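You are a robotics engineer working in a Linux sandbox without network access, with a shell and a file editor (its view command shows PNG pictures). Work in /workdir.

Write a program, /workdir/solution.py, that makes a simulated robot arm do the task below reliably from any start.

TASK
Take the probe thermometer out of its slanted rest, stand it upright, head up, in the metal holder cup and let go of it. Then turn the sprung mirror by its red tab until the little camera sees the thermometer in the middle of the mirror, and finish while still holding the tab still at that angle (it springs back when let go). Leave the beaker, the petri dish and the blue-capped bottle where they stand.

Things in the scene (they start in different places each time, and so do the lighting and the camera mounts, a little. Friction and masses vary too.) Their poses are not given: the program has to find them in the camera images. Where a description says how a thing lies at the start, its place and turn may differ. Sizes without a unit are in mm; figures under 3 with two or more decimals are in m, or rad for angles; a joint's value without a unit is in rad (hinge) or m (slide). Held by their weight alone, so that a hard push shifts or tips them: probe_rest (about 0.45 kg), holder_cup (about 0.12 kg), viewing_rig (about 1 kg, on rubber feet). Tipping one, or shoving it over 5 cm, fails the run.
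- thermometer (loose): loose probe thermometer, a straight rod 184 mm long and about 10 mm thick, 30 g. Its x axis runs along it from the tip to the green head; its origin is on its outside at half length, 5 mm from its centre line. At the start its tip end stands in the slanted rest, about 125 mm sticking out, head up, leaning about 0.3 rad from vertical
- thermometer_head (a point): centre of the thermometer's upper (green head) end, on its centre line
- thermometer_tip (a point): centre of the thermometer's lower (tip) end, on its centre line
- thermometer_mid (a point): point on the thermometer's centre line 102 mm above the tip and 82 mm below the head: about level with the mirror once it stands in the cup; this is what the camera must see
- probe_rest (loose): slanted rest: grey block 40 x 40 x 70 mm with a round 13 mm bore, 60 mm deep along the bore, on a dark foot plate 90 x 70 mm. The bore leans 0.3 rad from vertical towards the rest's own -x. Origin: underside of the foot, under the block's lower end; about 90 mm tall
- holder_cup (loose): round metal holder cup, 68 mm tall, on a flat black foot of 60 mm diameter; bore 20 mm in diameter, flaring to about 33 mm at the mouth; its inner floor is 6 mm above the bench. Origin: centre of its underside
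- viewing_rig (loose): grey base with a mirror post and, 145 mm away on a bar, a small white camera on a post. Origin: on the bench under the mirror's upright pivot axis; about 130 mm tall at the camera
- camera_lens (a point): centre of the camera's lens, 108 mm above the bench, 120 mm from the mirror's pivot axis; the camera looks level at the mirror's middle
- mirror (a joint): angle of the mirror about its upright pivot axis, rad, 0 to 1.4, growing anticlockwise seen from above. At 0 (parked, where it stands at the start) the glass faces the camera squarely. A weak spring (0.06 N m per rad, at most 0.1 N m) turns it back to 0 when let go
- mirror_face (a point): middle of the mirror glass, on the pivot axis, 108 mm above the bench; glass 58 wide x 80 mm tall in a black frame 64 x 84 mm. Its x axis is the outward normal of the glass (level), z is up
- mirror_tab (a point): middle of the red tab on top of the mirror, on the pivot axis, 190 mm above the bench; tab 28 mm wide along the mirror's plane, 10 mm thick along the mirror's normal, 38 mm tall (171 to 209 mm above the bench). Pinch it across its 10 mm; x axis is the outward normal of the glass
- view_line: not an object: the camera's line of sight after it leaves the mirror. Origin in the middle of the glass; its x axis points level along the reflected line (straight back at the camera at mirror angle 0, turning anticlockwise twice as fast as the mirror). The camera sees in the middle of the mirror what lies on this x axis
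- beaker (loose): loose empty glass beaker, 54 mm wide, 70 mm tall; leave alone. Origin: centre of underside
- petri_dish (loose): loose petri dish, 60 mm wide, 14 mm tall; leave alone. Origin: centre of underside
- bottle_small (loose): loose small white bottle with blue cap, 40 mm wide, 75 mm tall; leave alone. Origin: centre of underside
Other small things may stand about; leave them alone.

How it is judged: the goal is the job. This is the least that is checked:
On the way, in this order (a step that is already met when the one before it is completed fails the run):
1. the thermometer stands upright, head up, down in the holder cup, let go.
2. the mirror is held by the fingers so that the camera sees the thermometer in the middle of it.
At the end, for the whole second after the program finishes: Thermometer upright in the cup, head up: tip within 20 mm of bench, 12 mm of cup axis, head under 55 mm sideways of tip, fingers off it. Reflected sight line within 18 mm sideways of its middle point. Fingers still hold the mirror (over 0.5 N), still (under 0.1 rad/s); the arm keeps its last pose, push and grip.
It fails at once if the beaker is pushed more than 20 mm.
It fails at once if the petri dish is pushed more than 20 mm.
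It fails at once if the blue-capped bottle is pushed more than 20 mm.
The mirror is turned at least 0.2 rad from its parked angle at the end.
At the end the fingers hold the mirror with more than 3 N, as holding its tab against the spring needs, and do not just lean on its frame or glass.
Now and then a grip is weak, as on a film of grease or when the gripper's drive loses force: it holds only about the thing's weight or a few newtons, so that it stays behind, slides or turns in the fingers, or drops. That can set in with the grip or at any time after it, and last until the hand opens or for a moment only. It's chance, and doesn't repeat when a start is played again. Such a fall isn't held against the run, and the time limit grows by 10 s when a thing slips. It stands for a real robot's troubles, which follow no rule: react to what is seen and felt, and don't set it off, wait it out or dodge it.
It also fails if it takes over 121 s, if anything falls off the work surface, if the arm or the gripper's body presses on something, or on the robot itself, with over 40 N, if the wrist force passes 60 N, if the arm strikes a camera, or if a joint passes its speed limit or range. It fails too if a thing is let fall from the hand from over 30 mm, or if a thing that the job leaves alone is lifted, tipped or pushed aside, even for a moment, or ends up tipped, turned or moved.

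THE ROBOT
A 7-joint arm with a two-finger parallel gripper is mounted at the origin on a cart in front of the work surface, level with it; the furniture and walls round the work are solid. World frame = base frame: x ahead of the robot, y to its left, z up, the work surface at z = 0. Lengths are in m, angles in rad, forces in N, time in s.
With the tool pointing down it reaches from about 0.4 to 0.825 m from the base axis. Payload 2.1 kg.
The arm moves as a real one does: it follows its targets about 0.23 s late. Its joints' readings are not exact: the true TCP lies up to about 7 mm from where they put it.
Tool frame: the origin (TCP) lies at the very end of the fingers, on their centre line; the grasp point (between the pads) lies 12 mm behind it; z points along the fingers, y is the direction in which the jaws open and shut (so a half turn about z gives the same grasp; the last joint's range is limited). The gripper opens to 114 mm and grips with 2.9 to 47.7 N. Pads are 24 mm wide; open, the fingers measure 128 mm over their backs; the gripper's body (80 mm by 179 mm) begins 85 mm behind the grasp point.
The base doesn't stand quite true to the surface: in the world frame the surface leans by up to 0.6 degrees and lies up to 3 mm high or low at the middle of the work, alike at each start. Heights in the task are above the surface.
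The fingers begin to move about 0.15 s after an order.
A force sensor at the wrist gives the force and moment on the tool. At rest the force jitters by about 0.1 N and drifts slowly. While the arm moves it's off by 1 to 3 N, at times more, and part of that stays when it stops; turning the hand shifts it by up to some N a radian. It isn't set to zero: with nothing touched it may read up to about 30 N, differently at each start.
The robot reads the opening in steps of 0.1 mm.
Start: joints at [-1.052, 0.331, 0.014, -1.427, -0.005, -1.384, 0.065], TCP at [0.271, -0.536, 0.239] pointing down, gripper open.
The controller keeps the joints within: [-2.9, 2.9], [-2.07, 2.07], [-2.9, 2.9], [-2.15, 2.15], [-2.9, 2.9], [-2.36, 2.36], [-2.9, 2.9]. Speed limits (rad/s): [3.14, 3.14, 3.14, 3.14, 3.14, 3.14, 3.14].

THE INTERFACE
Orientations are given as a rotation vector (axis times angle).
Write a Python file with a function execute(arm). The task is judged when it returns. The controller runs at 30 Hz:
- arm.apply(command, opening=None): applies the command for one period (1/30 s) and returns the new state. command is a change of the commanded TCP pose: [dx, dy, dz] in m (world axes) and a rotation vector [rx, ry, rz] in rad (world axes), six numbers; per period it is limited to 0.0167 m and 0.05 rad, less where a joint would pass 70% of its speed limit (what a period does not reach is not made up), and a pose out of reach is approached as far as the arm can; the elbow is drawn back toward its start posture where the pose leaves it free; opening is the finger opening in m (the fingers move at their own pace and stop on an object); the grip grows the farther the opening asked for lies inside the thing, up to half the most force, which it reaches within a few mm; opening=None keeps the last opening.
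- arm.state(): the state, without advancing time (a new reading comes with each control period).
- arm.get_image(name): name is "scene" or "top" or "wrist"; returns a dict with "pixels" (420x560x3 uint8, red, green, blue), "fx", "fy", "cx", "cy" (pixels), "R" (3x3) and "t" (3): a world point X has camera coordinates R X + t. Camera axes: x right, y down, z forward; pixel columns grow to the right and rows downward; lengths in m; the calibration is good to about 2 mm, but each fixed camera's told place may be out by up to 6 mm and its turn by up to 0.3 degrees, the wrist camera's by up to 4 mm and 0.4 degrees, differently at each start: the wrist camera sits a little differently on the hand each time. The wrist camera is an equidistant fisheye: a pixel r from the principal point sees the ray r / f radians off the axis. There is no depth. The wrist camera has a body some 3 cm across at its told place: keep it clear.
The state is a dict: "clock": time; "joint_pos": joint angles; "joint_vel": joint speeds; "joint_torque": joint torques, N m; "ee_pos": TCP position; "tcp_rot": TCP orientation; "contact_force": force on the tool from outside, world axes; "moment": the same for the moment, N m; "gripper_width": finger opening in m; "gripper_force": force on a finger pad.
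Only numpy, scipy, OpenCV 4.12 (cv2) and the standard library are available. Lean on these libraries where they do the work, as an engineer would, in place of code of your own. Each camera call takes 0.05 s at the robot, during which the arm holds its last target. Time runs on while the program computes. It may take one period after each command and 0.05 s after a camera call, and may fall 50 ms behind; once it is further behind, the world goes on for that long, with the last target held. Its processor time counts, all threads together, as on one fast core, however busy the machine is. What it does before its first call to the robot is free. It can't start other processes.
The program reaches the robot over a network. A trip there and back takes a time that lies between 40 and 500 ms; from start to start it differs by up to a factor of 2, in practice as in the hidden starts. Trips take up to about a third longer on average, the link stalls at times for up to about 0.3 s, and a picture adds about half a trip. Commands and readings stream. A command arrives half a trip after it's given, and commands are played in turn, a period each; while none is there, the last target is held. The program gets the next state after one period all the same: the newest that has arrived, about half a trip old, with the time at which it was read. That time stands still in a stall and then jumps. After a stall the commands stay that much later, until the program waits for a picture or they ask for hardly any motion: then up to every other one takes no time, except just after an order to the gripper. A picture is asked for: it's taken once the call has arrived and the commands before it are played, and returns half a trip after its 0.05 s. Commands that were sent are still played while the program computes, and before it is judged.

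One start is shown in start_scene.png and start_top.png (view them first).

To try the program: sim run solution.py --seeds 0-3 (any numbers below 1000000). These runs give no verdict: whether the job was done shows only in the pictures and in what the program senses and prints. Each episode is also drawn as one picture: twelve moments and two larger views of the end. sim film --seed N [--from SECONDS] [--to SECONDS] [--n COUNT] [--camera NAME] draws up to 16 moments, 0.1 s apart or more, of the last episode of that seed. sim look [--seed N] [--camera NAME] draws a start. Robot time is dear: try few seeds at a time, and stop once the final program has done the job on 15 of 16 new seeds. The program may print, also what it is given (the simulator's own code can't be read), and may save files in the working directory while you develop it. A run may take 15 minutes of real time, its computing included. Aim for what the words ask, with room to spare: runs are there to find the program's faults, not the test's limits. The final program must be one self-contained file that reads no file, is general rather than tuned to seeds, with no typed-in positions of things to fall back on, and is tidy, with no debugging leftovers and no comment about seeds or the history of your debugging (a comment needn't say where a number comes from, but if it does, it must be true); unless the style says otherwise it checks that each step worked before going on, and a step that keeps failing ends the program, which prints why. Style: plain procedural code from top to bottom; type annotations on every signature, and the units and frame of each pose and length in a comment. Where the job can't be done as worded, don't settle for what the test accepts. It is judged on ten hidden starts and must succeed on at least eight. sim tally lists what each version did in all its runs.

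```bash
cd /workdir; ls -la; sim --help; nproc; python3 -c "import cv2,scipy,numpy;print(cv2.__version__,scipy.__version__,numpy.__version__)"
```

View /workdir/start_scene.png

View /workdir/start_top.png

```text
total 760
drwxr-xr-x  3 agent agent   4096 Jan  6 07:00 .
drwxr-xr-x 23 root  root    4096 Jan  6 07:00 ..
drwxr-xr-x  2 agent agent   4096 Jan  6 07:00 pics
-rw-r--r--  1 agent agent 399562 Jan  1  1970 start_scene.png
-rw-r--r--  1 agent agent 362236 Jan  1  1970 start_top.png
usage: sim [-h] {run,look,film,tally} ...

positional arguments:
  {run,look,film,tally}

options:
  -h, --help            show this help message and exit
4
4.12.0 1.16.1 2.3.5
```

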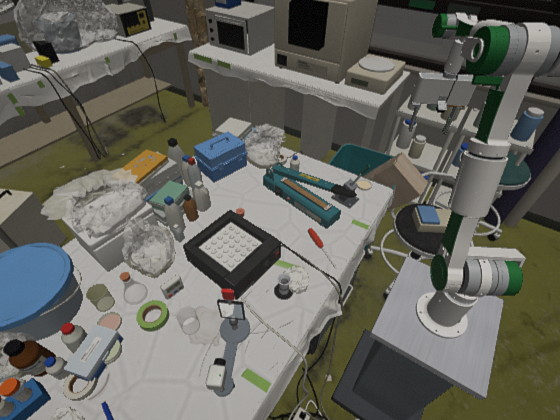

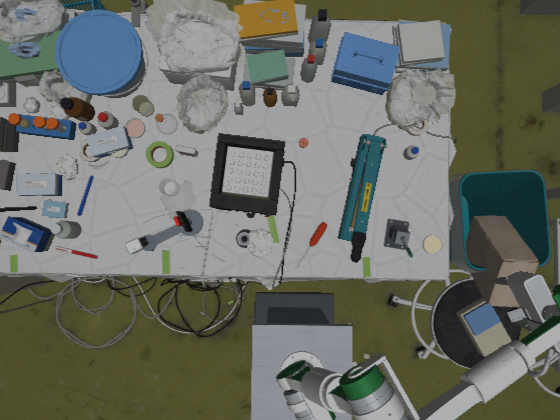

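```bash
cd /workdir; for c in run look film tally; do sim $c --help; done; ls pics; sim look --seed 1; sim look --seed 2 --camera top; sim look --seed 2 --camera wrist; ls pics
```

```text
usage: sim run [-h] [--seeds SEEDS] [--film] program

positional arguments:
  program

options:
  -h, --help     show this help message and exit
  --seeds SEEDS
  --film
usage: sim look [-h] [--seed SEED] [--camera CAMERA]

options:
  -h, --help       show this help message and exit
  --seed SEED
  --camera CAMERA
usage: sim film [-h] [--seed SEED] [--from START] [--to STOP] [--n N]
                [--camera CAMERA]

options:
  -h, --help       show this help message and exit
  --seed SEED
  --from START
  --to STOP
  --n N
  --camera CAMERA
usage: sim tally [-h] [program]

positional arguments:
  program

options:
  -h, --help  show this help message and exit
picture: /workdir/pics/look_1.png
picture: /workdir/pics/look_2.png
picture: /workdir/pics/look_3.png
look_1.png
look_2.png
look_3.png
```

View /workdir/pics/look_1.png

View /workdir/pics/look_2.png

View /workdir/pics/look_3.png

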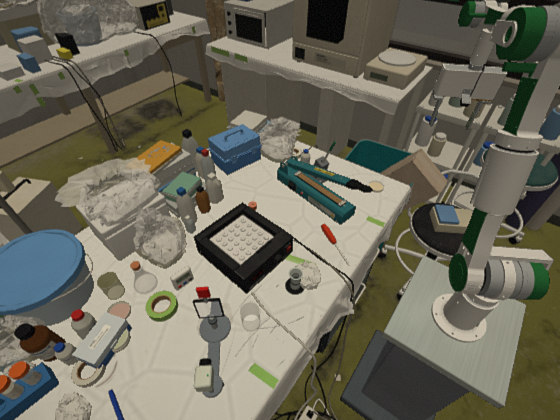

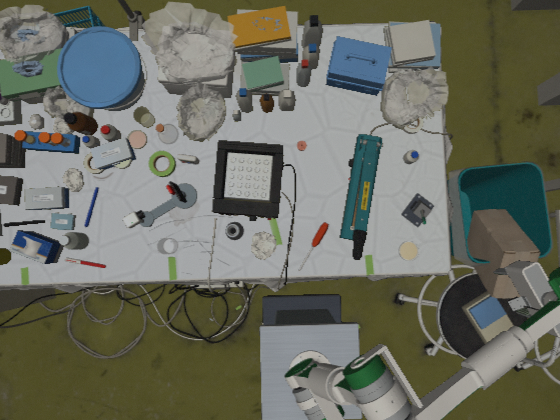

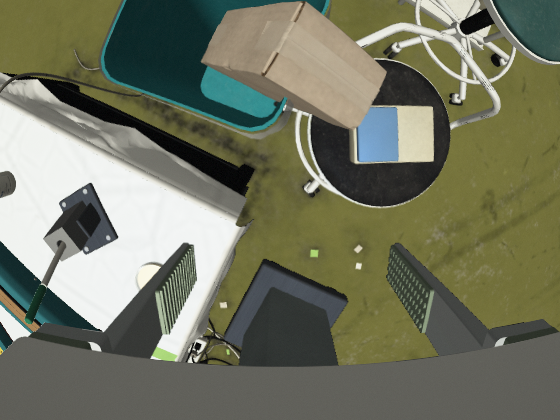

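```bash
cd /workdir; mkdir -p data; cat > dump.py <<'E'
import pickle,time,os,numpy as np
def execute(arm):
    s=arm.state(); print(s)
    d={n:arm.get_image(n) for n in ("scene","top","wrist")}
    for n in d: print(n,{k:v for k,v in d[n].items() if k!='pixels'})
    d['state']=arm.state(); print(d['state']['clock'])
    pickle.dump(d,open('/workdir/data/start_%d.pkl'%time.time_ns(),'wb'))
E
time sim run dump.py --seeds 0-7 > o.txt; head -60 o.txt; tail -5 o.txt; ls data pics
```

```text
seed 0: ran (2.52 s)
  peaks (forces smoothed over 0.04 s; joint_speed as a share of its limit): {'wrist_N': 0.18, 'joint_speed': 0.0}
  printed:
    {'clock': 0.0, 'joint_pos': array([-1.05077548e+00,  3.30601053e-01,  1.74549210e-02, -1.43147231e+00,
           -1.35754751e-05, -1.38046386e+00,  6.62974561e-02]), 'joint_vel': array([ 0.00615985, -0.00060526, -0.00153451,  0.00023606, -0.00514758,
            0.0020284 ,  0.00116662]), 'joint_torque': array([-2.37468968e-01, -2.37343910e+01, -9.54463166e-01,  1.00934446e+01,
           -4.30611388e-01,  8.10834610e-03,  2.74178974e-02]), 'ee_pos': array([ 0.2739317 , -0.53315269,  0.2363786 ]), 'tcp_rot': array([-2.67320467,  1.63998199, -0.00287819]), 'contact_force': array([  5.83278899,  11.10415964, -18.59267557]), 'moment': array([ 0.34318113, -0.01675963,  0.096141  ]), 'gripper_force': 0.0, 'gripper_width': 0.113574}
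    scene {'fx': 316.6561113889303, 'fy': 316.6561113889303, 'cx': 277.5243080227423, 'cy': 217.28183534154402, 'R': array([[-0.83985633, -0.54218877, -0.02593606],
           [-0.38389636,  0.62708206, -0.67778439],
           [ 0.38375112, -0.55928475, -0.73480313]]), 't': array([0.46610203, 0.25385818, 0.88493156])}
    top {'fx': 466.2467481189036, 'fy': 466.2467481189036, 'cx': 281.8448420499448, 'cy': 205.58029948638574, 'R': array([[ 0.00269061, -0.99996282, -0.00819256],
           [-0.99667961, -0.00201489, -0.08139836],
           [ 0.08137883,  0.00838437, -0.99664798]]), 't': array([0.08775449, 0.55619062, 1.46651839])}
    wrist {'fx': 337.8731176660483, 'fy': 337.8731176660483, 'cx': 279.6542995926569, 'cy': 210.6087132347979, 'R': array([[-0.89130762, -0.45335726, -0.00615731],
           [-0.44030729,  0.86225165,  0.25030297],
           [-0.10816752,  0.22580805, -0.96814798]]), 't': array([0.01021661, 0.54943169, 0.56993769])}
    1.075
seed 1: ran (2.46 s)
  peaks (forces smoothed over 0.04 s; joint_speed as a share of its limit): {'wrist_N': 0.18, 'joint_speed': 0.0}
  printed:
    {'clock': 0.0, 'joint_pos': array([-1.05075517e+00,  3.30619674e-01,  1.74265850e-02, -1.43149253e+00,
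           -7.83573716e-06, -1.38041012e+00,  6.62572950e-02]), 'joint_vel': array([ 0.0063572 , -0.00010406,  0.00104031,  0.00140357, -0.00497818,
            0.001004  ,  0.00155326]), 'joint_torque': array([-2.33471974e-01, -2.37046496e+01, -9.40165378e-01,  1.01288484e+01,
           -4.04118103e-01,  1.95311374e-02,  2.69522267e-02]), 'ee_pos': array([ 0.27393436, -0.53316045,  0.23635914]), 'tcp_rot': array([-2.6732396 ,  1.63994374, -0.00289649]), 'contact_force': array([  1.62418078, -10.66182452,  -4.79642083]), 'moment': array([ 0.02727272, -0.00076459, -0.00230167]), 'gripper_force': 0.0, 'gripper_width': 0.113574}
    scene {'fx': 316.6561113889303, 'fy': 316.6561113889303, 'cx': 277.5243080227423, 'cy': 217.28183534154402, 'R': array([[-0.80570345, -0.59217905, -0.01288122],
           [-0.42838378,  0.59759088, -0.67777022],
           [ 0.40905903, -0.5405637 , -0.73516094]]), 't': array([0.50345625, 0.27576422, 0.87588139])}
    top {'fx': 466.2467481189036, 'fy': 466.2467481189036, 'cx': 281.8448420499448, 'cy': 205.58029948638574, 'R': array([[-0.01929454, -0.99980254, -0.00475512],
           [-0.99813955,  0.01953714, -0.05775583],
           [ 0.05783733,  0.0036319 , -0.99831941]]), 't': array([0.08144825, 0.51926658, 1.47510696])}
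    wrist {'fx': 337.8731176660483, 'fy': 337.8731176660483, 'cx': 279.6542995926569, 'cy': 210.6087132347979, 'R': array([[-0.89130312, -0.45336595, -0.00617011],
           [-0.44031885,  0.86224646,  0.25030052],
           [-0.10815758,  0.22581045, -0.96814853]]), 't': array([0.01022847, 0.54943431, 0.56993624])}
    1.0083
seed 2: ran (2.41 s)
  peaks (forces smoothed over 0.04 s; joint_speed as a share of its limit): {'wrist_N': 0.18, 'joint_speed': 0.0}
  printed:
    {'clock': 0.0, 'joint_pos': array([-1.05072782e+00,  3.30620369e-01,  1.74396531e-02, -1.43147420e+00,
           -2.99418213e-05, -1.38039382e+00,  6.62708361e-02]), 'joint_vel': array([ 0.00835071,  0.0004344 ,  0.00039196, -0.00074782, -0.00514478,
            0.00031539,  0.00113609]), 'joint_torque': array([-2.38005514e-01, -2.37319489e+01, -9.84616291e-01,  1.00931202e+01,
           -4.22463407e-01,  1.01268544e-02, -4.75215718e-03]), 'ee_pos': array([ 0.27395638, -0.53316576,  0.23636718]), 'tcp_rot': array([-2.673291  ,  1.6399196 , -0.00293077]), 'contact_force': array([ -0.43705435,  -4.00041125, -15.97593203]), 'moment': array([ 0.11931892, -0.22995388,  0.05325814]), 'gripper_force': 0.0, 'gripper_width': 0.113574}
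    scene {'fx': 316.6561113889303, 'fy': 316.6561113889303, 'cx': 277.5243080227423, 'cy': 217.28183534154402, 'R': array([[-0.81482779, -0.57964918, -0.00790565],
           [-0.42311499,  0.60399518, -0.6753988 ],
           [ 0.39626933, -0.54698871, -0.73741031]]), 't': array([0.46538442, 0.27534522, 0.8859741 ])}
    top {'fx': 466.2467481189036, 'fy': 466.2467481189036, 'cx': 281.8448420499448, 'cy': 205.58029948638574, 'R': array([[-0.02935489, -0.99945761, -0.01492557],
           [-0.99645338,  0.03043818, -0.07844857],
           [ 0.07886033,  0.01256979, -0.99680643]]), 't': array([0.09330518, 0.53763265, 1.49295208])}
    wrist {'fx': 337.8731176660483, 'fy': 337.8731176660483, 'cx': 279.6542995926569, 'cy': 210.6087132347979, 'R': array([[-0.89129007, -0.45339101, -0.00621311],
           [-0.44035282,  0.86222917,  0.25030035],
           [-0.1081268 ,  0.22582618, -0.9681483 ]]), 't': array([0.01026425, 0.54943663, 0.56993047])}
    1.0
seed 3: ran (2.39 s)
  peaks (forces smoothed over 0.04 s; joint_speed as a share of its limit): {'wrist_N': 0.18, 'joint_speed': 0.0}
  printed:
    {'clock': 0.0, 'joint_pos': array([-1.05074752e+00,  3.30616713e-01,  1.74193590e-02, -1.43147651e+00,
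            1.95108621e-05, -1.38042083e+00,  6.62772431e-02]), 'joint_vel': array([ 0.00764625,  0.00070075, -0.00068314, -0.0004336 , -0.00579862,
           -0.00084155,  0.00096009]), 'joint_torque': array([ -0.20781021, -23.71924824,  -0.96908862,  10.06595874,
            -0.42323663,   0.02738952,   0.03315939]), 'ee_pos': array([ 0.27394393, -0.53315768,  0.23636732]), 'tcp_rot': array([-2.67320441,  1.63996692, -0.00292564]), 'contact_force': array([5.26430239, 0.03944198, 0.61000256]), 'moment': array([-0.00623147, -0.07109297,  0.03824919]), 'gripper_force': 0.0, 'gripper_width': 0.113574}
    scene {'fx': 316.6561113889303, 'fy': 316.6561113889303, 'cx': 277.5243080227423, 'cy': 217.28183534154402, 'R': array([[-0.80228252, -0.59690269,  0.00706649],
           [-0.44431766,  0.58920742, -0.67484549],
    wrist {'fx': 337.8731176660483, 'fy': 337.8731176660483, 'cx': 279.6542995926569, 'cy': 210.6087132347979, 'R': array([[-0.89129949, -0.4533729 , -0.0061837 ],
           [-0.4403285 ,  0.86224117,  0.25030177],
           [-0.1081482 ,  0.22581669, -0.96814812]]), 't': array([0.01023893, 0.54943564, 0.56993728])}
    1.2667
8 run
data:
start_1799218860278275512.pkl
start_1799218860822904295.pkl
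start_1799218861082553244.pkl
start_1799218861478946820.pkl
start_1799218869043051799.pkl
start_1799218869904856965.pkl
start_1799218870243717096.pkl
start_1799218870974239978.pkl

pics:
look_1.png
look_2.png
look_3.png

real	0m19.140s
user	0m0.017s
sys	0m0.013s
```

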